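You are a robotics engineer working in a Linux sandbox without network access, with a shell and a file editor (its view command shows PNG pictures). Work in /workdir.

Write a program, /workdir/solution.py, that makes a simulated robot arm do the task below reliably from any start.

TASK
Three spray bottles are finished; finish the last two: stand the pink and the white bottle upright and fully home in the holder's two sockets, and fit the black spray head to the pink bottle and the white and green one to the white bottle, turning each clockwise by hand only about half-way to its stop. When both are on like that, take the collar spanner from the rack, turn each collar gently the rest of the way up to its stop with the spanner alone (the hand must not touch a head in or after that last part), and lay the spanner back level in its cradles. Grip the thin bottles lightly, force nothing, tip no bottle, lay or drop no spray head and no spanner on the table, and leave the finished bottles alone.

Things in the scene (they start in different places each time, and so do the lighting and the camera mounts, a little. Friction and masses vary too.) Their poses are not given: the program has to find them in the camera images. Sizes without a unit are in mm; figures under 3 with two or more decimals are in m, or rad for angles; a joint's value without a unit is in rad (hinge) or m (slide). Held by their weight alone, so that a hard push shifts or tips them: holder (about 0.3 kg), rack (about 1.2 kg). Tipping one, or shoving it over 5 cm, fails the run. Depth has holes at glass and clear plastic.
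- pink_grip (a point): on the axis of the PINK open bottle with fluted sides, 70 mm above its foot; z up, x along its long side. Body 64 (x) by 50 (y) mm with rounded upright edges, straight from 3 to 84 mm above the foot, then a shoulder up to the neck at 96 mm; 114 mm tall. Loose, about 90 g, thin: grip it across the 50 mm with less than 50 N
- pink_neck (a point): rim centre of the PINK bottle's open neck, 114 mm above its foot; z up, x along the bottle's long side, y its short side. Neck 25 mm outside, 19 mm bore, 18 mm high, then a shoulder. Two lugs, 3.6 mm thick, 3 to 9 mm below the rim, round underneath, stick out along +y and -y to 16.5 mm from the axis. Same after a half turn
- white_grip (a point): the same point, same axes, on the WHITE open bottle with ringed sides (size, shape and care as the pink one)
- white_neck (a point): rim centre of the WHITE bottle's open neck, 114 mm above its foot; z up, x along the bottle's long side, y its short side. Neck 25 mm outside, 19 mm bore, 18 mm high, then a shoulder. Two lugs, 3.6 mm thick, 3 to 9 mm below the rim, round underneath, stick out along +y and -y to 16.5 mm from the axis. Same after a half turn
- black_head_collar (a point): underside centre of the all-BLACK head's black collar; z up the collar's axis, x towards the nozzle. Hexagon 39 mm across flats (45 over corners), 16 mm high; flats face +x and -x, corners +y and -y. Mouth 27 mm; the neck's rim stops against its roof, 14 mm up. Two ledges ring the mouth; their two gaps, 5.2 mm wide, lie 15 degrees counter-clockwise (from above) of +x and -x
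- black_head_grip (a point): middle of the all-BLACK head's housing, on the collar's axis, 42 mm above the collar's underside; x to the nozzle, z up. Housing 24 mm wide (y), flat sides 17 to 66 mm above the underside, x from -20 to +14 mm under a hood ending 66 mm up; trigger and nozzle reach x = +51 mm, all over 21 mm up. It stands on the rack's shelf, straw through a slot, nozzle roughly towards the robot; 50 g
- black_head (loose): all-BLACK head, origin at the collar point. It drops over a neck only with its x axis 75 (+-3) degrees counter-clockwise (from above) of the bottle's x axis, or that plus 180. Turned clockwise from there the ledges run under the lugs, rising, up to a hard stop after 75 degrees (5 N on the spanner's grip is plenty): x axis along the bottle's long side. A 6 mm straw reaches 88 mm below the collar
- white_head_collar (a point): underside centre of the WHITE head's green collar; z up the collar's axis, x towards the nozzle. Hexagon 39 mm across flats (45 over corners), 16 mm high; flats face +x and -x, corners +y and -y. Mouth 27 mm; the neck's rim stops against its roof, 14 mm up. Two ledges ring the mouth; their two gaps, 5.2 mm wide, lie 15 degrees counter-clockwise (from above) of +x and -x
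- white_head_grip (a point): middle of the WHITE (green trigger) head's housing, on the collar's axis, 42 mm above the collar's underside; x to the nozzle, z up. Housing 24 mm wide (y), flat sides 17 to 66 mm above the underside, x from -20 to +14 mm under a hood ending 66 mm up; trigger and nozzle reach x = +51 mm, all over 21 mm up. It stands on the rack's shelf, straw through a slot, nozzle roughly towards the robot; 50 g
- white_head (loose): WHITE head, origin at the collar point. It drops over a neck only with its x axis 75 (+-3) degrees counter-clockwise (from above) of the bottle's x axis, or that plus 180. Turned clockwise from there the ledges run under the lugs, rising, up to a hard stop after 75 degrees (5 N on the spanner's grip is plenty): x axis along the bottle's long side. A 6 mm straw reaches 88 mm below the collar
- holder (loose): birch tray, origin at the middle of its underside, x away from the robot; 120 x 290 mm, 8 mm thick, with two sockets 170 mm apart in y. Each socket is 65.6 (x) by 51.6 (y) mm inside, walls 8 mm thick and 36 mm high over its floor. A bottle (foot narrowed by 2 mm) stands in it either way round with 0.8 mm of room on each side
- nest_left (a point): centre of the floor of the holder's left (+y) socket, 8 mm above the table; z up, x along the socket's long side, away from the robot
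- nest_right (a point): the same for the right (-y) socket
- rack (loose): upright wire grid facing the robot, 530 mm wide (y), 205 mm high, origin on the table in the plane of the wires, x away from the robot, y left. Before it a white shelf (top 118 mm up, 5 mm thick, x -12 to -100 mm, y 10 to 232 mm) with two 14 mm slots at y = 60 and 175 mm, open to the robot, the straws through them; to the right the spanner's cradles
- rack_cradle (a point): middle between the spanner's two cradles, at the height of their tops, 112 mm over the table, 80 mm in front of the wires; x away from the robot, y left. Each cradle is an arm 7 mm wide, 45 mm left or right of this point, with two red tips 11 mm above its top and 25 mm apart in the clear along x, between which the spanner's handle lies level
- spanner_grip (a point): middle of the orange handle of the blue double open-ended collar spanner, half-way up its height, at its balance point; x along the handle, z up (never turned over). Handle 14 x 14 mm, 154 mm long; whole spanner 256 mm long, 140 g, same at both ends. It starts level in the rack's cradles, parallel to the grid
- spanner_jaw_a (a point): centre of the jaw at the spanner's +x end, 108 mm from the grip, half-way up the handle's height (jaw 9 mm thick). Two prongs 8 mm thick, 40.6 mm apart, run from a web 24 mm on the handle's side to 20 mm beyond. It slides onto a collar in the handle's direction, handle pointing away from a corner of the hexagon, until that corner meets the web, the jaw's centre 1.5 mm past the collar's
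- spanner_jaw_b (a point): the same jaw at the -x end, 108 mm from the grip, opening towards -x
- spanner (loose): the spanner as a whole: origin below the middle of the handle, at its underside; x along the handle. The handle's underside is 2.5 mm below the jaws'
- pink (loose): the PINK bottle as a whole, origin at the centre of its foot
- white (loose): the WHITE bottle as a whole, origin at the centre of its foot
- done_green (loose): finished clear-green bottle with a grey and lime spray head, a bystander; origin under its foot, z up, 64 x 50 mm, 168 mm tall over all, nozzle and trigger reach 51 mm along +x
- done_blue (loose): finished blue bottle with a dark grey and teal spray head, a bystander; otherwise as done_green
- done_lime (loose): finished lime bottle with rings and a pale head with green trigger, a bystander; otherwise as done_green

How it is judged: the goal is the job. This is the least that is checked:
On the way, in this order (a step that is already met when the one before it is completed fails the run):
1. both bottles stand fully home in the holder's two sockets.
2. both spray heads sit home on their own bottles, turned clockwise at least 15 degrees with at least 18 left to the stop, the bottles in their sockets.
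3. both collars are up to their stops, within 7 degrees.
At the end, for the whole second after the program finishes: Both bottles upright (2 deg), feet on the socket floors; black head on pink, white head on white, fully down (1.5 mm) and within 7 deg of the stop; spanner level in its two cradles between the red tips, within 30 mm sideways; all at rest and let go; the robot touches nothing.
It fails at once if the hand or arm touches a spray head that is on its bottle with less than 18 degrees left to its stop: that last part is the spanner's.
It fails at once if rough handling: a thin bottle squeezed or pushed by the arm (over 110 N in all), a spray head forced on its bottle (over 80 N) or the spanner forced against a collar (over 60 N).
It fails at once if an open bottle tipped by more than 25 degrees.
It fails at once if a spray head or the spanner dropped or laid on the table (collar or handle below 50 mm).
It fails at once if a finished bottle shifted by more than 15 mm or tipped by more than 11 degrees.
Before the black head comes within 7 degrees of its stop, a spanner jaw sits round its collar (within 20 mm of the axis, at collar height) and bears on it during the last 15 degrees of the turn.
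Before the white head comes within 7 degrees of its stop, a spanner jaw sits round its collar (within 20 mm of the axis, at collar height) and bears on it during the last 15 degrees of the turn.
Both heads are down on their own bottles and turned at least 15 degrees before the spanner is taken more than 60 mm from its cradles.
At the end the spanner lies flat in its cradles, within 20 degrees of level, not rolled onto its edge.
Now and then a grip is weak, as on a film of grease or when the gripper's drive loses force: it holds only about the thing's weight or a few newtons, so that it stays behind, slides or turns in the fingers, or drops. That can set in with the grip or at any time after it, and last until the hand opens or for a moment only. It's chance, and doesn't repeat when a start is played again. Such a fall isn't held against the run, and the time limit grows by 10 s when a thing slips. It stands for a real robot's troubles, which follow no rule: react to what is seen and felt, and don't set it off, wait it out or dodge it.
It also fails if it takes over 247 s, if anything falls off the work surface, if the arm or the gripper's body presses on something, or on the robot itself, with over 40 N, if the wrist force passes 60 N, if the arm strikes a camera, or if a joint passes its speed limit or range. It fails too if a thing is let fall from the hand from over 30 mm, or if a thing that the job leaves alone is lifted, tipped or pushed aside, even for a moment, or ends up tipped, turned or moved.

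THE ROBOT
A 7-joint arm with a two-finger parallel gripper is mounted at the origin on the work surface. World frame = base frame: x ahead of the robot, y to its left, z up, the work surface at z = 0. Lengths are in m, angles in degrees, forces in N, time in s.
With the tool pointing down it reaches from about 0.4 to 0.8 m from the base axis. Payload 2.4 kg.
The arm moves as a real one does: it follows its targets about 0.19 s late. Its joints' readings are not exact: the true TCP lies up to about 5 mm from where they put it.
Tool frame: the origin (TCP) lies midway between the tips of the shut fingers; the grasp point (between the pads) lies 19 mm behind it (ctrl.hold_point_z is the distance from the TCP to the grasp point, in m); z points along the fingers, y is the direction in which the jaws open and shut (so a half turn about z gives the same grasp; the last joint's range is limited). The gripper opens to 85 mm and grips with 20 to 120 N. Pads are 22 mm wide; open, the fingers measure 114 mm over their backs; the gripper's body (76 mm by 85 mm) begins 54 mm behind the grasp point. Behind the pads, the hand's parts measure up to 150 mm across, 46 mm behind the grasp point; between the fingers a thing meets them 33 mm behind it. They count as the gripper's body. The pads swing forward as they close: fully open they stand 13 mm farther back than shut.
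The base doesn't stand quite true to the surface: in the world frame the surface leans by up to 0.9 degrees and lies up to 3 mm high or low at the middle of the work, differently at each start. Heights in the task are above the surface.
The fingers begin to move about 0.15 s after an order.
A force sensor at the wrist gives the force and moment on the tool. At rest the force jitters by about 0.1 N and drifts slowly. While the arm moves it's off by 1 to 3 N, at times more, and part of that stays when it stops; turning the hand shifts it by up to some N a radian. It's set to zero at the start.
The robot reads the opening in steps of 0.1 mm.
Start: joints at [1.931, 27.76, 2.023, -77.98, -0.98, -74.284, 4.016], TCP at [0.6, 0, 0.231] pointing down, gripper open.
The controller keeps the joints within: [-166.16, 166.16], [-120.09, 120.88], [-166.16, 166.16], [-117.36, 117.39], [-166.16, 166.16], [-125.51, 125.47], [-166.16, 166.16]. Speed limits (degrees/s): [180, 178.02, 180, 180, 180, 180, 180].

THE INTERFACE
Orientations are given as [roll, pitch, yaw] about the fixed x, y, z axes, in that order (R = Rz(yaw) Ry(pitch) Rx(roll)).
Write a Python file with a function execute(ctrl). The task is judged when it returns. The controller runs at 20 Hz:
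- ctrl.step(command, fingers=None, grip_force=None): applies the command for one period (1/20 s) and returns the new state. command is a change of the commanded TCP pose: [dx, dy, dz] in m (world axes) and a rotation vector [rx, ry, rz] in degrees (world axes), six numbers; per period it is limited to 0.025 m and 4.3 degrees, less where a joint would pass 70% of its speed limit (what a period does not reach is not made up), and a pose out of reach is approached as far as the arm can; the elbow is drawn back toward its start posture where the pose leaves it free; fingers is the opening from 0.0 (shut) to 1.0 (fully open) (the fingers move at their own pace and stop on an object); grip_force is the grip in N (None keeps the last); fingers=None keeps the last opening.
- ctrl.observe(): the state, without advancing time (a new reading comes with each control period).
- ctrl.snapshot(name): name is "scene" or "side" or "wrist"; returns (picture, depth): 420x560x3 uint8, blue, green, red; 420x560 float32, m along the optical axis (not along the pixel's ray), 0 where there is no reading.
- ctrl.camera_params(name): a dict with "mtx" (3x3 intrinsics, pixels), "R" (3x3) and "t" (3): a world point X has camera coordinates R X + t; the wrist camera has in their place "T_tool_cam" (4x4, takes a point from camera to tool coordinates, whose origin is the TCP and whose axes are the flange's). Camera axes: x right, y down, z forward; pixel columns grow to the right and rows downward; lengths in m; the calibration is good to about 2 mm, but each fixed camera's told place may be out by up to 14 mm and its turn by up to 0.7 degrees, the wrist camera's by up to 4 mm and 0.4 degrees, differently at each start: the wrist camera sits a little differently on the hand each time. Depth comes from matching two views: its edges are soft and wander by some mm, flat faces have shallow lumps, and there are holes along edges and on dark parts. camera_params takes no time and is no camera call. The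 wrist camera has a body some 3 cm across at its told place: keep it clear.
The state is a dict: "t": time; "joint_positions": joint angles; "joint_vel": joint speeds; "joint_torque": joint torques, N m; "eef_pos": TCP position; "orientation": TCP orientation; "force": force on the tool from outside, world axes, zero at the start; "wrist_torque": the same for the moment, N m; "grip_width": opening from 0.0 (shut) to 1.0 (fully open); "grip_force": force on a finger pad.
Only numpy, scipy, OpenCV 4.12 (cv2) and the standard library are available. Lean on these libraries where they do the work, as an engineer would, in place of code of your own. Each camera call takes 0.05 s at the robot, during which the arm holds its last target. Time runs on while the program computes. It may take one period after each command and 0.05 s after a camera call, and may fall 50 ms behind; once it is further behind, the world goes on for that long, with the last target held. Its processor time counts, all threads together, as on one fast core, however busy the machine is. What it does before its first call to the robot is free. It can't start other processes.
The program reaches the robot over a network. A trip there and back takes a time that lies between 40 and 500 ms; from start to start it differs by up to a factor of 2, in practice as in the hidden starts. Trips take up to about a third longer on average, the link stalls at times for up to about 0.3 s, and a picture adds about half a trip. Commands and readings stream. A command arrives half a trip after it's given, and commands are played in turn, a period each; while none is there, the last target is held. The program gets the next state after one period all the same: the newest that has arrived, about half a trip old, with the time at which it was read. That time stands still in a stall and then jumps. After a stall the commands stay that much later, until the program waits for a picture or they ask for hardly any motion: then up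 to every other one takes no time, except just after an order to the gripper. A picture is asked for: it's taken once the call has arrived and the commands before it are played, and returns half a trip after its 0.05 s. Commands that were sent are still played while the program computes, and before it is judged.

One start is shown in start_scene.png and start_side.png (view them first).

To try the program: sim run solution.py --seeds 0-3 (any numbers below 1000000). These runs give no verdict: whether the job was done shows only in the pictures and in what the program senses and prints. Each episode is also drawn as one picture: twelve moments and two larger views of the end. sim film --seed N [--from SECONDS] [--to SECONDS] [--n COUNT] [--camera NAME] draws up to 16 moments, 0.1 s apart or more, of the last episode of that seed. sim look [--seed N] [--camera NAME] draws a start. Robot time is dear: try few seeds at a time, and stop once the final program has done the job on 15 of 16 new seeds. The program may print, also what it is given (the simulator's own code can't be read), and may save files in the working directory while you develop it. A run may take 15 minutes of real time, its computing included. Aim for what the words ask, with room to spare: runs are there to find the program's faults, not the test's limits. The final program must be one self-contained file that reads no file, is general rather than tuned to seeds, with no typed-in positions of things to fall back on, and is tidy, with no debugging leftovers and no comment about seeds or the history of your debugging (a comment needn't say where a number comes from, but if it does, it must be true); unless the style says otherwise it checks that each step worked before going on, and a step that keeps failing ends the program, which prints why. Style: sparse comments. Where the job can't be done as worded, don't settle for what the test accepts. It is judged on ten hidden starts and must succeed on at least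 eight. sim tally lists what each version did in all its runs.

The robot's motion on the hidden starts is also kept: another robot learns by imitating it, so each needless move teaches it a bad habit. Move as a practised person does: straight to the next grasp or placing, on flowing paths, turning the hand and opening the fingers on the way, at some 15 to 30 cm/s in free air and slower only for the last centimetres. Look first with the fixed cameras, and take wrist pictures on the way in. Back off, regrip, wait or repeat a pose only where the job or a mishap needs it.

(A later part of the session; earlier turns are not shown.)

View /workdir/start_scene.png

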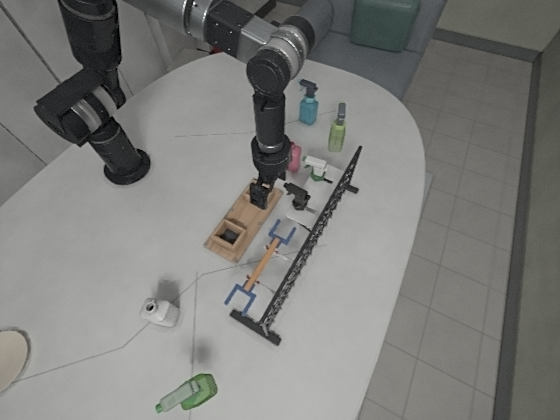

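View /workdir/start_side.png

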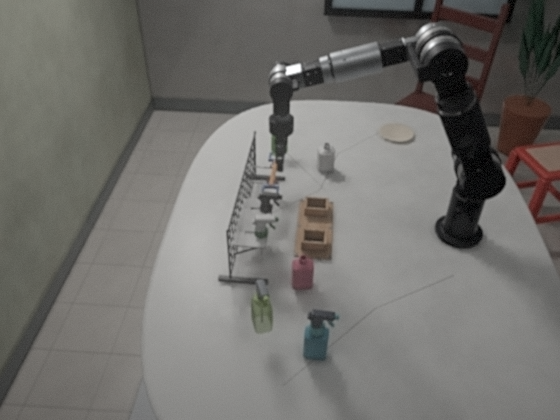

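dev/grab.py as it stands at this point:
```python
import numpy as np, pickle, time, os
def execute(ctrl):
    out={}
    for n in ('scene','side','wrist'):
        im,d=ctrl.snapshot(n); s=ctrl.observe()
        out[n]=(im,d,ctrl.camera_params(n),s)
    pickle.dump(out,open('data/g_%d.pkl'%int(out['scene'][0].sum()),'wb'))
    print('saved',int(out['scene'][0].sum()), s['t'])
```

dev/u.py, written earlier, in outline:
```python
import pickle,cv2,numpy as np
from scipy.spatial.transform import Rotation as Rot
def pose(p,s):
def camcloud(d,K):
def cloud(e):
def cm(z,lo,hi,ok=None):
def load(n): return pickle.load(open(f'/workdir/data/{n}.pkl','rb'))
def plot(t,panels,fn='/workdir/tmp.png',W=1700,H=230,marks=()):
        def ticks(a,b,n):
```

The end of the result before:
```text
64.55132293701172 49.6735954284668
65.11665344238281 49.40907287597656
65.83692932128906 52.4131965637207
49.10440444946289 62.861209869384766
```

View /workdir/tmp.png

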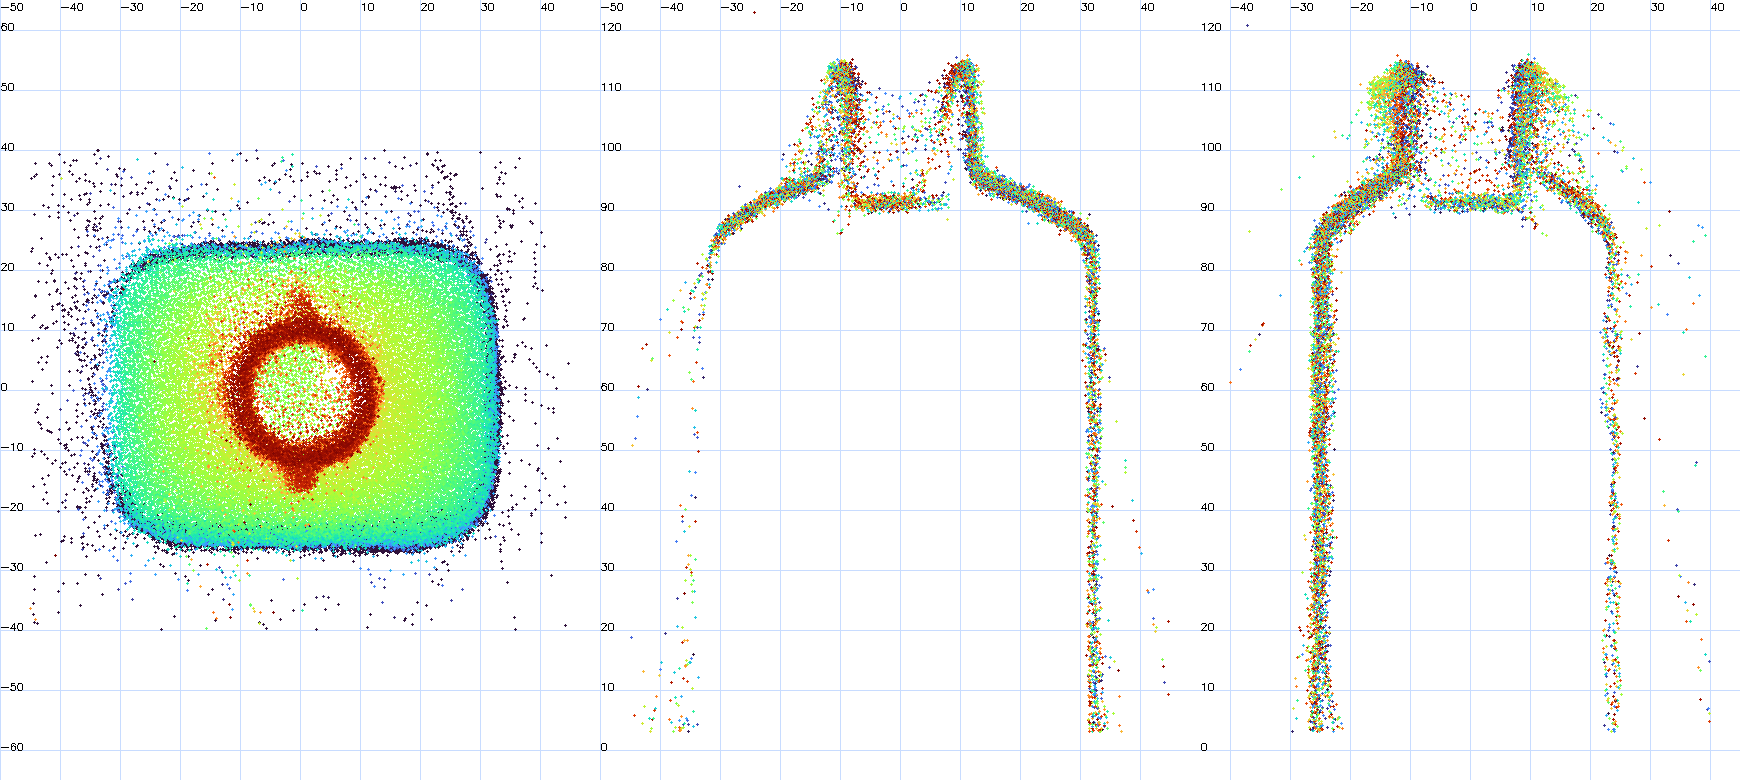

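```bash
cd /workdir; sim run dev/grab.py --seeds 12-35 > dev/o.txt; python3 - <<'E'
import re,os
t=open('dev/o.txt').read()
for s,k in re.findall(r'seed (\d+):.*?saved (\d+)',t,re.S): os.rename(f'data/g_{k}.pkl',f'data/s{s}.pkl')
E
cat > dev/p1.py <<'E'
"""Fit the last two spray bottles and tighten their collars with the spanner.

Lengths are in mm, angles in degrees. Poses are 4x4 matrices in a frame levelled on the table.
"""
from collections import deque, namedtuple

import cv2
import numpy as np
from scipy import ndimage
from scipy.spatial.transform import Rotation

cv2.setNumThreads(1)


class Failure(Exception):
    pass


# ---------------------------------------------------------------- poses

def frame(rotation, position):
    pose = np.eye(4)
    pose[:3, :3], pose[:3, 3] = rotation, position
    return pose


def twist(vector):
    vector = np.asarray(vector, float)
    return frame(cv2.Rodrigues(np.radians(vector[3:]))[0], vector[:3])


def shift(x=0.0, y=0.0, z=0.0, yaw=0.0):
    return twist([x, y, z, 0, 0, yaw])


def inv(pose):
    return frame(pose[:3, :3].T, -pose[:3, :3].T @ pose[:3, 3])


def apply(pose, points):
    return points @ pose[:3, :3].T + pose[:3, 3]


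def turn_of(rotation):
    return Rotation.from_matrix(rotation).as_rotvec(degrees=True)


def offset(origin, pose):
    relative = inv(origin) @ pose
    return np.r_[relative[:3, 3], turn_of(relative[:3, :3])]


def wrap(angle, period=360.0):
    return (angle + period / 2) % period - period / 2


def yaw_of(pose):
    return np.degrees(np.arctan2(pose[1, 0], pose[0, 0]))


def tilt_of(pose):
    return np.degrees(np.arccos(np.clip(pose[2, 2], -1, 1)))


def upright(pose):
    return shift(*pose[:3, 3], yaw_of(pose))


def raised(pose, height):
    return shift(z=height) @ pose


def at_height(pose, z):
    return raised(pose, z - pose[2, 3])


def facing(pose, yaw):
    """The pose, or its half turn, whichever points nearer to yaw."""
    return pose if abs(wrap(yaw_of(pose) - yaw)) <= 90 else pose @ shift(yaw=180)


# ---------------------------------------------------------------- shapes

def block(p, centre, half, radius=0.0):
    q = np.abs(p - centre) - half + radius
    return np.linalg.norm(np.maximum(q, 0), axis=1) + np.minimum(q.max(axis=1), 0) - radius


def extrude(outline, along, low, high):
    end = np.maximum(low - along, along - high)
    return np.hypot(np.maximum(outline, 0), np.maximum(end, 0)) + np.minimum(np.maximum(outline, end), 0)


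def bottle_distance(p):
    z, radius = p[:, 2], np.hypot(p[:, 0], p[:, 1])
    wall = block(p[:, :2], 0, (32, 25), 12.5)
    out = np.clip((radius - 12.5) / np.maximum(radius - 12.5 - wall, 1), 0, 1)
    body = extrude(wall, z, 0, 96 - 7.5 * out - 4.5 * out ** 4)
    return np.minimum(body, extrude(np.abs(radius - 11) - 1.5, z, 90, 114))


def head_distance(p):
    x, y, z = p.T
    hexagon = np.maximum(np.abs(x), 0.5 * np.abs(x) + 0.866 * np.abs(y)) - 19.5
    return np.min([extrude(hexagon, z, 0, 16),
                   block(p, (-1.5, 0, 32), (15.5, 12, 22), 5),
                   block(p, (11, 0, 59), (29, 11.5, 8.5), 3.5),
                   block(p, (-20, 0, 49), (6.5, 10.5, 7), 3.5),
                   extrude(np.hypot(y, z - 59) - 7, x, 38, 51),
                   extrude(np.hypot(x, y) - 3, z, -88, 0)], axis=0)


def blocks_distance(parts):
    return lambda p: np.min([block(p, centre, half) for centre, half in parts], axis=0)


def corners(centre, half):
    return np.array([(x, y, z) for x in (-1, 1) for y in (-1, 1) for z in (-1, 1)]) * half + centre


def ring(radius, z, count, start=0.0):
    angle = np.radians(start + np.arange(count) * 360 / count)
    return np.c_[radius * np.cos(angle), radius * np.sin(angle), np.full(count, z)]


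HOLDER_PARTS = [((0, 0, 4), (60, 145, 4))] + [
    ((x, y + side, 26), half) for side in (-85, 85)
    for x, y, half in ((36.8, 0, (4, 33.8, 18)), (-36.8, 0, (4, 33.8, 18)),
                       (0, 29.8, (40.8, 4, 18)), (0, -29.8, (40.8, 4, 18)))]
SPANNER_PARTS = [((0, 0, 0), (77, 7, 7))] + [
    ((x * end, y, 0), half) for end in (-1, 1)
    for x, y, half in ((80, 0, (4, 28.3, 4.5)), (104, 24.3, (20, 4, 4.5)), (104, -24.3, (20, 4, 4.5)),
                       (66, 0, (10, 12, 4.5)))]

# distance: signed distance to the surface; box: corners of the region whose depth points count;
# outlines: convex parts whose silhouette is matched; covers: parts that only hide outlines;
# channel: weights of blue, green and red under which the inside is darker (None: any colour step).
Shape = namedtuple("Shape", "distance box outlines covers channel", defaults=((), (), None))

BOTTLE = Shape(bottle_distance, ((-44, -38, 8), (44, 38, 124)))
NECK = Shape(bottle_distance, ((-40, -33, 42), (40, 33, 120)), [ring(9.5, 113.6, 24)], (), (0.2, 0.5, 0.3))
HEAD = Shape(head_distance, ((-36, -30, 2.5), (58, 30, 76)),
             [np.r_[ring(22.3, 0.5, 6, 30), ring(22.3, 15.5, 6, 30)]],
             [corners((-1.5, 0, 35), (15.5, 12, 18)), corners((12, 0, 56), (39, 12, 11)),
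              corners((30, 0, 36), (14, 6, 15))])
HOLDER = Shape(blocks_distance(HOLDER_PARTS), ((-58, -143, 4), (58, 143, 50)),
               [corners((0, 0, 5.5), (59.9, 144.9, 1))],
               [corners((0, side, 26), (40.8, 33.8, 18)) for side in (-85, 85)]
               + [corners((x, y, 8), (6, 6, 0.1)) for x in (-54, 54) for y in (-138, 0, 138)], (1, 0, -1))
SPANNER = Shape(blocks_distance(SPANNER_PARTS), ((-135, -36, -12), (135, 36, 16)),
                [corners(centre, np.subtract(half, (0, 0, 0.7))) for centre, half in SPANNER_PARTS])

# Straight edges of one finger of the open gripper in the tool frame, the brighter side to their left.
FINGER_EDGES = np.array([
    [-5.13, 42.59, -13.37, 6.08, 42.62, -13.22], [-10.72, 42.75, -34.76, -10.87, 42.84, -18.29],
    [17.88, 20.73, -83.68, 17.61, 27.98, -75.02], [6.98, 60.38, -54.55, 7.22, 65.02, -56.72],
    [10.07, 9.40, -72.07, 9.74, 14.35, -71.69], [11.62, 73.94, -67.09, 11.65, 72.60, -77.72],
    [11.48, 43.68, -21.62, 11.16, 43.96, -47.80], [10.50, 44.91, -49.55, 10.63, 48.00, -49.71],
    [11.57, 49.06, -48.08, 11.49, 49.15, -31.27]]).reshape(-1, 2, 3)
OUTER_FINGER_EDGES = 6


# ---------------------------------------------------------------- vision

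def project(matrix, points):
    return points[:, :2] / points[:, 2:] * matrix[0, 0] + matrix[:2, 2]


def match_edges(image, matrix, pose, points, pixels, normals, reach):
    """Search along the normals for the steepest rise; return pose rows and misfits, in pixels."""
    steps = np.arange(-reach - 1, reach + 1.1, 0.5)
    line = (pixels[:, None] + steps[:, None] * normals[:, None]).astype(np.float32)
    profile = cv2.remap(image, line[..., 0], line[..., 1], cv2.INTER_LINEAR, borderMode=cv2.BORDER_REPLICATE)
    slope = profile[:, 2:] - profile[:, :-2]
    if slope.ndim == 3:
        slope = np.linalg.norm(slope, axis=2)
    peak = slope[:, 1:-1].argmax(axis=1) + 1
    before, top, after = (slope[np.arange(len(peak)), peak + k] for k in (-1, 0, 1))
    misfit = steps[peak + 1] + 0.25 * (before - after) / np.minimum(before - 2 * top + after, -1e-6)
    found = (top > 5) & (top >= before) & (top >= after)
    along = np.c_[normals * matrix[0, 0], -np.sum(normals * (pixels - matrix[:2, 2]), axis=1)]
    along = (along / apply(pose, points)[:, 2:]) @ pose[:3, :3]
    return pose_rows(points, along)[found], misfit[found]


def pose_rows(points, directions):
    return np.c_[directions, np.radians(np.cross(points, directions))]


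def robust(rows, misfit, gate, sigma):
    weight = np.maximum(1 - (misfit / gate) ** 2, 0) / sigma
    return np.c_[rows, misfit] * weight[:, None]


def improve(pose, prior, slack, *equations):
    system = np.vstack([*equations, np.c_[np.eye(6), offset(pose, prior)] / np.array(slack)[:, None]])
    return pose @ twist(np.linalg.lstsq(system[:, :6], system[:, 6], rcond=None)[0])


def calibrate(picture, matrix, mount):
    """Find the wrist camera's true mount from the outline of the open fingers."""
    grey = cv2.GaussianBlur(cv2.cvtColor(picture, cv2.COLOR_BGR2GRAY).astype(np.float32), (0, 0), 0.7)
    pivot = frame(np.eye(3), mount[:3, 3])
    pose = prior = inv(mount) @ pivot
    for reach in (18, 12, 6, 3, 2, 2):
        edges = FINGER_EDGES[:OUTER_FINGER_EDGES] if reach > 4 else FINGER_EDGES
        edges = np.concatenate([edges, edges[:, ::-1] * (1, -1, 1)]) - pivot[:3, 3]
        points = np.linspace(edges[:, 0], edges[:, 1], 8, axis=1).reshape(-1, 3)
        pixels = project(matrix, apply(pose, points))
        ahead = project(matrix, apply(pose, points + 0.01 * np.repeat(edges[:, 1] - edges[:, 0], 8, 0))) - pixels
        normals = ahead[:, ::-1] * (1, -1) / np.linalg.norm(ahead, axis=1)[:, None]
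        shown = np.all((pixels > 2) & (pixels < np.array(grey.shape[::-1]) - 3), axis=1)
        rows, misfit = match_edges(grey, matrix, pose, points[shown], pixels[shown], normals[shown], reach)
        for gate in (2 * reach, reach, reach / 2):
            better = improve(pose, prior, (2, 2, 2, 0.2, 0.2, 0.2), robust(rows, misfit, gate, 0.15 * reach))
            pose, misfit = better, misfit - rows @ offset(pose, better)
    if np.sum(np.abs(misfit) < 0.5) < 70:
        raise Failure("the fingers are not where the wrist camera should see them")
    return pivot @ inv(pose)


class View:
    """One picture with its depth points, taken from a known pose."""

    def __init__(self, picture, depth, matrix, pose):
        self.picture, self.matrix, self.pose = picture, matrix, pose
        self.depth = depth * np.float32(1000)
        height, width = depth.shape
        u, v = np.arange(width, dtype=np.float32), np.arange(height, dtype=np.float32)[:, None]
        rays = cv2.merge([(u - np.float32(matrix[0, 2])) * self.depth,
                          (v - np.float32(matrix[1, 2])) * self.depth, self.depth])
        self.points = cv2.transform(rays, pose[:3] / (matrix[0, 0], matrix[1, 1], 1, 1))
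        self.nearest = cv2.erode(np.where(depth > 0, self.depth, np.float32(1e4)), None)
        step = cv2.dilate(self.depth, None) - self.nearest
        self.good = (depth > 0) & (step < 2.5 + self.depth * np.float32(12 / matrix[0, 0]))

    def mask_hand(self, tool, opening):
        x, y, z = cv2.split(cv2.transform(self.points, inv(tool)[:3]))
        self.good &= ~((z < -69) | ((z < 2) & (np.abs(x) < 14 + 6 * (z < -50)) & (np.abs(y) > opening / 2 - 1.5)))

    def inside(self, pose, box, limit=1500):
        box = np.array(box, float)
        pixels = apply(inv(self.pose) @ pose, corners(box.mean(axis=0), (box[1] - box[0]) / 2))
        pixels = project(self.matrix, np.c_[pixels[:, :2], np.maximum(pixels[:, 2], 20)]).clip(0).astype(int)
        window = np.s_[pixels[:, 1].min():pixels[:, 1].max(), pixels[:, 0].min():pixels[:, 0].max()]
        points = self.points[window][self.good[window]]
        points = points[::len(points) // (10 * limit) + 1]
        local = apply(inv(pose), points)
        points = points[np.all((local > box[0]) & (local < box[1]), axis=1)]
        return points[::len(points) // limit + 1].astype(float)

    def blobs(self, mask, least):
        """Points and colours of the connected parts of the mask, largest first."""
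        mask = (mask & self.good).astype(np.uint8)
        solid = cv2.morphologyEx(cv2.morphologyEx(mask, cv2.MORPH_CLOSE, None), cv2.MORPH_OPEN, None)
        _, labels, stats, _ = cv2.connectedComponentsWithStats(solid)
        for label in 1 + np.argsort(-stats[1:, cv2.CC_STAT_AREA]):
            x, y, w, h, area = stats[label]
            window = np.s_[y:y + h, x:x + w]
            part = (labels[window] == label) & (mask[window] > 0)
            if part.sum() >= least:
                yield self.points[window][part].astype(float), self.picture[window][part].astype(float)

    def silhouette(self, shape, pose):
        """Unhidden samples of the shape's outline: model points, pixels and outward normals."""
        hulls = []
        for part in (*shape.outlines, *shape.covers):
            pixels = project(self.matrix, apply(pose, part)).astype(np.float32)
            order = cv2.convexHull(pixels, returnPoints=False)[:, 0]
            side = np.roll(pixels[order], -1, axis=0) - pixels[order]
            length = np.maximum(np.linalg.norm(side, axis=1), 1e-6)
            hulls.append((part[order], pixels[order], side[:, ::-1] * (1, -1) / length[:, None], length))
        samples = []
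        for index, (vertices, _, normals, length) in enumerate(hulls[:len(shape.outlines)]):
            count = np.clip(np.ceil(length / 4 - 0.25), 0, 40).astype(int)
            edge = np.repeat(np.arange(len(count)), count)
            share = (np.arange(len(edge)) - np.repeat(np.cumsum(count) - count, count) + 1) / (count[edge] + 1)
            points = vertices[edge] + share[:, None] * (np.roll(vertices, -1, axis=0) - vertices)[edge]
            samples.append(np.c_[points, normals[edge], np.full(len(edge), index)])
        points, normals, owner = np.split(np.vstack(samples), [3, 5], axis=1)
        seen = apply(pose, points)
        pixels = project(self.matrix, seen)
        keep = np.all((pixels > 4) & (pixels < np.array(self.depth.shape[::-1]) - 5), axis=1)
        for index, (_, polygon, outward, _) in enumerate(hulls):
            clearance = (pixels @ outward.T - np.sum(polygon * outward, axis=1)).max(axis=1)
            keep &= (owner[:, 0] == index) | (clearance > 2.5)
        for step in (-3, 0, 3):
            u, v = np.where(keep[:, None], pixels + step * normals, 0).round().astype(int).T
            keep &= self.nearest[v, u] > seen[:, 2] - 22
        return points[keep], pixels[keep], normals[keep]

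    def fit(self, shape, pose, slack, gates=(10, 6, 4, 3, 2.5, 2.5), reach=(4, 3, 2)):
        """Refine a pose on depth and, in the last rounds, on edges; also return the share that fits."""
        prior, picture = pose, self.picture.astype(np.float32)
        if shape.channel is not None:
            picture = cv2.GaussianBlur(cv2.transform(picture, np.array([shape.channel], float)), (0, 0), 0.7)
        for left, gate in zip(range(len(gates), 0, -1), gates):
            if left in (len(gates), 3):
                cloud = self.inside(pose, shape.box)
            if len(cloud) < 40:
                return prior, 0.0
            local = apply(inv(pose), cloud)
            probes = np.vstack([local, local + (0.2, 0, 0), local + (0, 0.2, 0), local + (0, 0, 0.2)])
            values = shape.distance(probes).reshape(4, -1)
            normals = (values[1:] - values[0]).T / 0.2
            size = np.maximum(np.linalg.norm(normals, axis=1), 0.5)
            normals, misfit = normals / size[:, None], values[0] / size
            front = np.sum(normals * ((inv(pose) @ self.pose)[:3, 3] - local), axis=1) > 0
            front |= gate > 5
            equations = [robust(pose_rows(local, normals)[front], misfit[front], gate, np.sqrt(len(cloud) / 300))]
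            if shape.outlines and left <= len(reach):
                relative = inv(self.pose) @ pose
                samples = self.silhouette(shape, relative)
                if len(samples[0]):
                    found = match_edges(picture, self.matrix, relative, *samples, reach[-left])
                    equations.append(robust(*found, reach[-left] + 0.5, 0.5))
            pose = improve(pose, prior, slack, *equations)
        return pose, float(np.mean(np.abs(misfit) < 2))


STANDING = (10, 10, 3, 0.15, 0.15, 15)


def table_frame(view):
    """The frame that is levelled on the table, in the view's own world."""
    points = view.points[::6, ::6][view.good[::6, ::6]].astype(float)
    points = points[(np.abs(points[:, 2]) < 45) & (np.hypot(points[:, 0], points[:, 1]) < 900)]
    design, plane = np.c_[points[:, :2], np.ones(len(points))], np.array([0, 0, np.median(points[:, 2])])
    for gate in (20, 10, 5, 3, 2, 2):
        near = np.abs(design @ plane - points[:, 2]) < gate * np.median(view.depth[view.good][::50]) ** 0.5 / 18
        plane = np.linalg.lstsq(design[near], points[near, 2], rcond=None)[0]
    return twist([0, 0, plane[2], np.degrees(plane[1]), -np.degrees(plane[0]), 0])


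def rectangle(points):
    """Pose (x along the long side) and size of the smallest rectangle round the points."""
    centre, size, angle = cv2.minAreaRect(points[:, :2].astype(np.float32))
    return shift(*centre, yaw=wrap(angle + 90 * (size[0] < size[1]), 180)), max(size), min(size)


def redness(picture):
    return cv2.subtract(picture[..., 2], picture[..., 0], dtype=cv2.CV_16S)


def wood_points(view):
    tan = (redness(view.picture) > 18) & (view.picture[..., 1] > view.picture[..., 0])
    near = np.hypot(view.points[..., 0], view.points[..., 1]) < 800
    for points, _ in view.blobs(tan & near & (np.abs(view.points[..., 2] - 22) < 35), 300):
        if np.percentile(points[:, 2], 90) > 25:
            return points
    return None


def find_holder(view):
    points = wood_points(view)
    if points is not None:
        guess = facing(rectangle(points)[0] @ shift(yaw=90), 0)
        pose, share = view.fit(HOLDER, guess, STANDING, reach=(8, 5, 3, 3))
        if share > 0.7:
            return pose
    raise Failure("the holder was not found")


def spot_bottles(view):
    """Rough places of the free-standing things as tall and wide as an open bottle."""
    z = view.points[..., 2]
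    near = np.hypot(view.points[..., 0], view.points[..., 1]) < 850
    tall = view.points[view.good & near & (z > 140) & (z < 215)][:, :2]
    for points, _ in view.blobs(near & (z > 55) & (z < 215), 60):
        centre = np.median(points[points[:, 2] > 75, :2], axis=0) if points[:, 2].max() > 75 else None
        if centre is None or not 88 < np.percentile(points[:, 2], 95) < 128:
            continue
        spread = np.percentile(np.linalg.norm(points[:, :2] - centre, axis=1), 90)
        if 20 < spread < 48 and np.sum(np.linalg.norm(tall - centre, axis=1) < 55) < 10:
            yield centre, len(points)


def find_bottle(view, place):
    """Pose and colour of the upright open bottle nearest to the place."""
    z = view.points[..., 2]
    near = np.hypot(view.points[..., 0] - place[0], view.points[..., 1] - place[1]) < 95
    for points, colours in view.blobs(near & (z > 78) & (z < 125), 400):
        guess, length, width = rectangle(points)
        if 50 < length < 80 and 38 < width < 70:
            pose, share = view.fit(BOTTLE, guess, STANDING)
            if share > 0.75:
                return pose, "pink" if np.mean(colours[:, 2] - colours[:, 1]) > 20 else "white"
    return None, None


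def find_heads(view):
    """Rough poses of the heads standing on the shelf, by the colour of the bottle each belongs to."""
    heads = {}
    for points, colours in view.blobs(np.abs(view.points[..., 2] - 184) < 6, 400):
        guess, length, width = rectangle(points)
        if 52 < length < 80 and 17 < width < 32:
            guess = at_height(facing(guess, 180), 118) @ shift(x=18 - length / 2)
            heads["pink" if np.median(colours) < 105 else "white"] = guess
    return heads


def find_spanner(view):
    blue, green, red = cv2.split(view.picture.astype(np.int16))
    high = view.points[..., 2] > 60
    handle = view.points[view.good & high & (red - blue > 45) & (green - blue > 18)]
    jaws = view.points[view.good & high & (blue - red > 25)]
    if len(handle) < 200:
        return None
    centre = np.median(handle, axis=0)
    handle = handle[np.linalg.norm(handle - centre, axis=1) < 110]
    dx, dy = cv2.fitLine(handle[:, :2], cv2.DIST_HUBER, 0, 0.01, 0.01)[:2, 0]
    guess = shift(*centre[:2], centre[2] - 6, np.degrees(np.arctan2(dy, dx)))
    local = apply(inv(guess), jaws)
    local = local[(np.abs(local[:, 1]) < 35) & (np.abs(local[:, 0]) < 200)][::4]
    local = np.vstack([local, apply(inv(guess), handle[::20])])
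    slides = np.arange(-45, 46, 3)
    costs = [np.minimum(SPANNER.distance(local - (slide, 0, 0)), 6).mean() for slide in slides]
    pose, share = view.fit(SPANNER, guess @ shift(x=slides[np.argmin(costs)]), (10, 10, 3, 0.5, 0.5, 5))
    return pose if share > 0.6 else None
E
cat > dev/t1.py <<'E'
import sys,time;sys.path.insert(0,'dev')
from u import load,np,Rot
from p1 import *
def tool(s): return frame(Rot.from_euler('xyz',s['orientation'],degrees=True).as_matrix(),s['eef_pos']*1e3)
def desc(T): return np.r_[T[:3,3],yaw_of(T)].round(1) if T is not None else None
if __name__=='__main__':
  for i in range(36):
    D=load(f's{i}');im,d,p,s=D['wrist'];t0=time.process_time()
    told=p['T_tool_cam'].copy();told[:3,3]*=1e3;m=calibrate(im,p['mtx'],told)
    L=table_frame(View(im,d,p['mtx'],tool(s)@m));v=View(im,d,p['mtx'],inv(L)@tool(s)@m);v.mask_hand(inv(L)@tool(s),85)
    H=find_holder(v);hs=find_heads(v);sp=find_spanner(v);B=[]
    for n in ('scene','side'):
        im,d,p,s=D[n];T=inv(frame(p['R'],p['t']*1e3));w=View(im,d,p['mtx'],T);w=View(im,d,p['mtx'],inv(table_frame(w))@T)
        wp=wood_points(w);e=H[:2,3]-rectangle(wp)[0][:2,3]
        B.append((e.round(),[((c+e).round(),k) for c,k in spot_bottles(w)]))
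        if n=='scene':
            P=w.points[w.good&(np.abs(w.points[...,2]-130)<40)&(w.points[...,1]<-340)&(w.points[...,0]>560)&(w.points[...,0]<750)];g=(np.percentile(P[:,1],98)+e[1]).round() if len(P) else None
    print(i,'%.2fs'%(time.process_time()-t0),offset(told,m).round(1),'H',desc(H),{k:desc(h) for k,h in hs.items()},'sp',desc(sp),'green',g,'\n     ',str(B).replace('array','').replace('dtype=float32',''))
E
OMP_NUM_THREADS=1 python3 dev/t1.py
```

```text
0 0.14s [-1.6 -2.1  0.5  0.   0.2  0.1] H [492.2 -10.2   0.1  -4.1] {'white': array([647.1,  87. , 118. , 171.5])} sp [ 654.7 -113.1  119.3  -88.6] green -377.0 
      [(([4., 8.]), [(([ 505., -320.]), 623), (([ 654., -179.]), 206), (([654., -43.]), 138)]), (([6., 1.]), [(([463., 296.]), 354), (([ 502., -305.]), 201), (([654., -53.]), 76), (([ 656., -177.]), 60)])]
1 0.12s [ 2.2 -1.5  0.2 -0.1  0.2 -0. ] H [488.6  29.8  -0.3   4.5] {'white': array([642.2,  59.6, 118. , 178.2])} sp [ 640.1 -141.4  118.5   89.3] green -407.0 
      [(([-4.,  5.]), [(([ 544., -292.]), 599), (([ 642., -206.]), 238), (([641., -96.]), 227), (([524., 286.]), 187)]), (([  7., -10.]), [(([518., 288.]), 399), (([ 540., -287.]), 195)])]
2 0.12s [-0.6 -2.6 -1.2 -0.1 -0.1 -0.4] H [483.   -9.   -0.1  -3.3] {'white': array([ 648.4,   81.8,  118. , -178.7])} sp [ 643.8 -117.8  119.1   87.2] green -386.0 
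      [(([ 6., -9.]), [(([ 482., -277.]), 483), (([501., 303.]), 138)]), (([-24.,   3.]), [(([484., 339.]), 315), (([ 474., -242.]), 176)])]
3 0.12s [-0.3  0.2  1.6  0.1  0.1 -0. ] H [479.5 -12.2  -0.    1.2] {'pink': array([642.5,  62.8, 118. , 177.9])} sp [ 635.2 -135.   118.8   87.9] green -394.0 
      [(([2., 1.]), [(([ 542., -306.]), 489), (([642., -82.]), 168), (([476., 335.]), 80)]), (([1., 5.]), [(([ 530., -288.]), 201)])]
4 0.12s [ 0.3  2.  -2.9  0.1 -0.1  0.1] H [499.9   4.4   0.1  -3.5] {'white': array([649.1,  59.5, 118. , 174.8])} sp [ 645.9 -136.8  118.9   88.7] green -406.0 
      [(([9., 4.]), [(([ 500., -313.]), 562), (([512., 330.]), 268)]), (([-2.,  2.]), [(([508., 351.]), 384), (([ 493., -298.]), 207)])]
5 0.12s [-0.9  3.5 -0.8  0.1 -0.1 -0.3] H [496.6   2.9   0.1  -1.5] {'pink': array([642.5,  60. , 118. , 169.8])} sp [ 634.2 -139.   118.6   86.6] green -441.0 
      [(([-0., -6.]), [(([ 519., -294.]), 492), (([519., 271.]), 90)]), (([ -6., -39.]), [(([493., 270.]), 319), (([ 509., -298.]), 205)])]
6 0.12s [-1.6 -0.4  2.7  0.1  0.1 -0.1] H [490.8  -6.4  -0.3  -0.7] {'white': array([ 651.7,   73.2,  118. , -172.5])} sp [ 647.3 -129.5  118.4   89.3] green -382.0 
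      [(([-3.,  2.]), [(([ 526., -309.]), 624), (([520., 278.]), 111)]), (([ -3., -14.]), [(([508., 289.]), 339), (([ 513., -300.]), 204)])]
7 0.12s [ 1.7  0.4  0.7  0.2 -0.2  0.1] H [492.1  27.6   0.   -2.2] {'pink': array([641. ,  82.4, 118. , 172.5])} sp [ 650.9 -113.9  119.2  -86.8] green -386.0 
      [(([ 5., -1.]), [(([ 449., -310.]), 609), (([ 651., -177.]), 261)]), (([-11., -16.]), [(([469., 285.]), 366), (([ 446., -308.]), 185)])]
8 0.12s [ 1.2 -0.8  0.6  0.1 -0.  -0.4] H [484.6  32.   -0.1   3.2] {'white': array([650.2,  58.6, 118. , 179.8])} sp [ 647.8 -141.1  118.9  -89.8] green -383.0 
      [(([-16.,  10.]), [(([ 450., -338.]), 555), (([529., 271.]), 289)]), (([ 8., 10.]), [(([525., 296.]), 298), (([ 441., -332.]), 166), (([647., -86.]), 70)])]
9 0.12s [-1.7 -0.6  1.3 -0.2  0.  -0.1] H [498.5  -9.3  -0.2   3. ] {'pink': array([645.1,  84.1, 118. , 167.8])} sp [ 653.6 -113.2  118.6  -86.7] green -429.0 
      [(([ 9., -3.]), [(([ 538., -277.]), 594), (([ 659., -180.]), 244), (([489., 319.]), 242), (([648., -45.]), 108)]), (([ -6., -10.]), [(([ 532., -262.]), 183)])]
10 0.11s [ 1.9 -1.7 -2.4 -0.1  0.2 -0.1] H [499.5 -14.6  -0.2  -2.7] {'pink': array([642.7,  39. , 118. , 176.3]), 'white': array([ 636.9,  152.9,  118. , -164.2])} sp [ 648.6 -159.5  118.9  -86.8] green -414.0 
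      [(([-7., -7.]), [(([ 497., -330.]), 596), (([ 649., -226.]), 228), (([485., 321.]), 193)]), (([ -0., -15.]), [(([ 489., -320.]), 184)])]
11 0.12s [-0.1 -2.4 -2.2  0.  -0.4 -0.2] H [480.4   3.7  -0.1  -3.9] {'white': array([ 643.1,   92.1,  118. , -173. ])} sp [ 637.5 -107.4  118.8   88.3] green -382.0 
      [(([10., 10.]), [(([ 488., -306.]), 529), (([532., 275.]), 240), (([641., -47.]), 180), (([ 636., -176.]), 163)]), (([-21.,   0.]), [(([526., 299.]), 366), (([ 479., -288.]), 218)])]
12 0.11s [-0.5  0.9  2.8  0.   0.3 -0.2] H [482.6  29.9  -0.1  -2.4] {'white': array([645.4,  50.5, 118. , 176.4])} sp [ 639.1 -145.5  118.7   87.5] green -391.0 
      [(([-2., 41.]), [(([ 458., -238.]), 508), (([512., 364.]), 289), (([644., -49.]), 148)]), (([-13.,   2.]), [(([505., 353.]), 365), (([ 457., -256.]), 218), (([645., -85.]), 71)])]
13 0.12s [-1.9 -0.8  1.9 -0.2 -0.1 -0.2] H [497.7  24.3  -0.2  -1.7] {'white': array([643.2,  94.4, 118. , 177.4])} sp [ 634.1 -110.   118.8   87.5] green -432.0 
      [(([2., 2.]), [(([ 522., -270.]), 445), (([484., 312.]), 227), (([635., -54.]), 174)]), (([9., 8.]), [(([477., 343.]), 389), (([ 515., -251.]), 213)])]
14 0.11s [-1.6 -1.9  0.4 -0.2  0.2 -0.1] H [496.6  -4.9  -0.2   3.7] {'white': array([ 644.9,   65.5,  118. , -179.3])} sp [ 649.  -133.6  118.6  -88.8] green -380.0 
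      [(([4., 0.]), [(([ 515., -349.]), 659), (([650., -86.]), 225), (([497., 328.]), 225), (([ 651., -195.]), 207), (([ 619., -387.]), 117)]), (([-15.,   4.]), [(([493., 340.]), 360), (([ 514., -345.]), 213)])]
15 0.11s [ 2.9  0.8  2.4  0.3  0.2 -0.2] H [493.5  22.5  -0.   -3.8] {'white': array([ 646.5,   43.3,  118. , -168.8])} sp [ 644.  -159.6  118.7  -89.5] green -435.0 
      [(([1., 3.]), [(([ 523., -289.]), 585), (([ 620., -450.]), 195), (([500., 332.]), 105)]), (([ 9., -4.]), [(([484., 351.]), 343), (([ 515., -279.]), 211)])]
16 0.11s [ 0.5 -2.1  1.5  0.1  0.  -0.3] H [491.2  -0.7  -0.2  -0.8] {'white': array([ 644.3,   31.7,  118. , -163.2]), 'pink': array([ 639.7,  142.4,  118. , -179. ])} sp [ 654.1 -171.4  118.4  -88.1] green -377.0 
      [(([-4., -4.]), [(([ 464., -320.]), 546), (([536., 284.]), 292), (([ 656., -240.]), 281), (([ 654., -125.]), 201)]), (([-17.,  13.]), [(([526., 310.]), 356), (([ 460., -307.]), 214), (([ 657., -234.]), 76), (([ 656., -105.]), 60)])]
17 0.11s [ 0.4  1.8  3.1  0.   0.  -0.4] H [498.2 -17.   -0.3  -0.7] {'white': array([640.5,  55.1, 118. , 167.1])} sp [ 645.3 -143.3  118.4  -89.6] green -396.0 
      [(([-7.,  1.]), [(([ 542., -285.]), 487), (([645., -74.]), 138)]), (([-0., 10.]), [(([468., 320.]), 360), (([ 532., -268.]), 172)])]
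18 0.11s [-1.1 -2.7  2.1 -0.   0.1 -0.4] H [486.6  16.5  -0.2  -3.4] {'pink': array([ 650.1,   66.8,  118. , -172.2])} sp [ 654.3 -131.1  118.4  -88.9] green -343.0 
      [(([-7.,  3.]), [(([ 539., -341.]), 651), (([ 612., -430.]), 155)]), (([ -3., -16.]), [(([466., 324.]), 371), (([ 535., -336.]), 144)])]
19 0.12s [ 1.8 -1.3 -0.2 -0.2  0.  -0.4] H [486.7   9.9   0.   -3.7] {'white': array([ 643.1,   75.6,  118. , -178.1])} sp [ 644.3 -123.5  118.7  -88.5] green -399.0 
      [(([ 12., -18.]), [(([ 528., -325.]), 605)]), (([-23., -24.]), [(([459., 264.]), 351), (([ 519., -317.]), 163)])]
20 0.12s [-0.6  0.6  1.4  0.3  0.2 -0.1] H [484.6   1.2  -0.3   0.6] {'pink': array([641.8,  33.5, 118. , 178.4]), 'white': array([ 634.3,  149. ,  118. , -168.3])} sp [ 654.9 -171.1  118.3  -87.7] green -390.0 
      [(([-3., 13.]), [(([ 517., -300.]), 537), (([ 655., -239.]), 237), (([507., 310.]), 168)]), (([-18.,   2.]), [(([492., 322.]), 360), (([ 512., -294.]), 170)])]
21 0.12s [ 0.2  1.   1.4 -0.1 -0.2 -0.2] H [495.9   9.6  -0.1  -3.2] {'white': array([ 648.9,   96.1,  118. , -175.2])} sp [ 640.5 -107.7  118.9   87.9] green -395.0 
      [(([-1.,  8.]), [(([ 476., -314.]), 533), (([501., 309.]), 178), (([642., -54.]), 154), (([ 638., -178.]), 141)]), (([13.,  3.]), [(([489., 332.]), 401), (([ 464., -306.]), 204)])]
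22 0.12s [-0.4 -1.1 -1.5 -0.1 -0.  -0. ] H [486.6 -14.9  -0.2   1.9] {'white': array([ 642.6,   89.8,  118. , -170.3])} sp [ 650.4 -113.9  118.9  -86.7] green -425.0 
      [(([12., -3.]), [(([ 515., -320.]), 525), (([ 652., -184.]), 200), (([645., -55.]), 148), (([498., 279.]), 150), (([ 617., -446.]), 136)]), (([  7., -11.]), [(([487., 290.]), 314), (([ 508., -306.]), 238), (([643., -64.]), 67)])]
23 0.12s [-0.5 -1.   2.8  0.2 -0.  -0.3] H [493.9  11.6  -0.3  -3.1] {'white': array([648. ,  87.5, 118. , 176. ])} sp [ 644.2 -111.4  118.7   89.3] green -393.0 
      [(([ 5., -1.]), [(([ 540., -355.]), 651), (([645., -58.]), 230), (([ 644., -175.]), 211), (([478., 314.]), 103)]), (([-3.,  1.]), [(([458., 329.]), 313), (([ 537., -338.]), 201), (([651., -54.]), 68)])]
24 0.12s [ 2.4  3.1 -0.4 -0.2  0.2 -0.1] H [485.   -2.9  -0.2   0.6] {'white': array([647.9,  70.6, 118. , 179.7])} sp [ 638.4 -130.4  118.7   87.3] green -427.0 
      [(([ 5., -2.]), [(([ 458., -294.]), 554), (([519., 298.]), 177), (([ 625., -435.]), 160), (([640., -65.]), 136)]), (([-10.,   9.]), [(([504., 309.]), 366), (([ 445., -287.]), 185)])]
25 0.11s [ 1.7 -2.2  0.1 -0.3  0.3  0. ] H [480.6 -27.3  -0.3  -0.7] {'white': array([ 636.7,   43. ,  118. , -178.1]), 'pink': array([627.8, 142.7, 118. , 171.5])} sp [ 644.4 -154.6  118.6  -88.2] green -433.0 
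      [(([4., 8.]), [(([ 497., -301.]), 500), (([ 646., -230.]), 173), (([507., 277.]), 127)]), (([  9., -13.]), [(([488., 289.]), 323), (([ 487., -297.]), 190)])]
26 0.11s [-0.2 -2.7  0.1  0.1  0.3 -0.4] H [489.5 -12.9  -0.4   2.4] {'white': array([650.5,  68.1, 118. , 171.2])} sp [ 645.9 -126.3  118.3   89.4] green -395.0 
      [(([ 1., -3.]), [(([ 545., -339.]), 615), (([489., 333.]), 147), (([ 622., -401.]), 102)]), (([-10.,  -4.]), [(([473., 343.]), 407), (([ 538., -337.]), 145)])]
27 0.12s [-1.4  0.4 -1.3 -0.1 -0.3 -0.1] H [494.6  -7.5  -0.1  -1.3] {'white': array([651.8,  83.3, 118. , 178.5])} sp [ 648.6 -118.3  118.7   88.5] green -416.0 
      [(([-7., -3.]), [(([ 528., -302.]), 528), (([510., 325.]), 282), (([653., -60.]), 224)]), (([16., -7.]), [(([506., 341.]), 422), (([ 519., -297.]), 178), (([652., -56.]), 68)])]
28 0.11s [ 1.6  1.3 -0.7 -0.4  0.  -0.2] H [496.2   8.6  -0.1  -3.8] {'pink': array([ 637.2,   48.9,  118. , -169.7])} sp [ 645.2 -150.6  118.6  -88.1] green -365.0 
      [(([1., 3.]), [(([ 456., -278.]), 562), (([644., -76.]), 232), (([ 644., -204.]), 229)]), (([  2., -25.]), [(([470., 286.]), 376), (([ 448., -296.]), 183), (([ 647., -111.]), 65)])]
29 0.11s [-0.5 -2.5  1.3 -0.1  0.1  0.1] H [478.3   3.3  -0.3  -1.7] {'white': array([641.6,  36. , 118. , 170.2]), 'pink': array([640.7, 140.8, 118. , 169.2])} sp [ 642.5 -165.6  118.8  -89.2] green -432.0 
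      [(([-13.,  15.]), [(([ 525., -271.]), 476), (([530., 286.]), 283), (([ 631., -440.]), 141)]), (([11., -6.]), [(([528., 307.]), 364), (([ 516., -255.]), 214)])]
30 0.12s [-1.  -2.2 -1.9 -0.3  0.4 -0.1] H [483.1  -1.4  -0.3   1.3] {'pink': array([ 650.1,   87.9,  118. , -177.5])} sp [ 644.9 -109.3  118.6   89.1] green -350.0 
      [(([-5., 27.]), [(([ 491., -317.]), 639), (([ 645., -146.]), 174), (([647., -41.]), 156)]), (([-12.,  -0.]), [(([469., 319.]), 368), (([ 493., -337.]), 197)])]
31 0.12s [-2.6  2.1  1.  -0.  -0.2 -0.5] H [498.8 -23.   -0.3   0.1] {'white': array([649. ,  38.6, 118. , 166.9]), 'pink': array([650.8, 140.8, 118. , 168.6])} sp [ 642.4 -164.1  118.8   89.3] green -402.0 
      [(([6., 5.]), [(([ 519., -274.]), 490), (([530., 295.]), 221)]), (([ 3., 18.]), [(([519., 324.]), 340), (([ 508., -253.]), 214), (([ 640., -106.]), 109)])]
32 0.12s [-0.6  0.1  1.8  0.   0.3 -0.5] H [481.6   7.8  -0.2  -1.2] {'pink': array([ 646.2,   90. ,  118. , -178.6])} sp [ 650.5 -112.7  118.5  -89.2] green -415.0 
      [(([9., 7.]), [(([ 530., -270.]), 497), (([509., 323.]), 264), (([649., -47.]), 132)]), (([-4., -8.]), [(([501., 351.]), 368), (([ 521., -266.]), 178)])]
33 0.11s [-0.6  3.6  0.4 -0.1  0.1 -0.4] H [488.1   7.8  -0.   -1.9] {'white': array([ 646.2,   55.6,  118. , -171.6])} sp [ 649.8 -150.1  119.   -89.7] green -390.0 
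      [(([-2.,  8.]), [(([ 536., -320.]), 580), (([504., 274.]), 137), (([646., -88.]), 138)]), (([ 9., -6.]), [(([488., 284.]), 330), (([ 532., -303.]), 194)])]
34 0.12s [ 1.8 -2.3 -0.1 -0.  -0.1 -0.2] H [477.1  25.   -0.2   1.9] {'pink': array([ 642.3,   78. ,  118. , -172. ])} sp [ 654.5 -126.   118.9  -86.2] green -402.0 
      [(([-5.,  7.]), [(([ 480., -292.]), 526), (([ 655., -185.]), 221), (([650., -66.]), 209)]), (([15., -3.]), [(([469., 308.]), 391), (([ 468., -275.]), 192)])]
35 0.12s [-1.3 -1.6 -3.1 -0.1  0.3  0.1] H [485.2   1.1  -0.3   4.6] {'white': array([632.1, 144.2, 118. , 170.6]), 'pink': array([637.4,  29.8, 118. , 172.8])} sp [ 644.  -169.4  118.3  -88.3] green -427.0 
      [(([-1., 21.]), [(([ 531., -330.]), 655), (([ 633., -434.]), 153)]), (([ 6., -7.]), [(([503., 289.]), 351), (([ 524., -333.]), 204), (([ 646., -114.]), 62)])]
```

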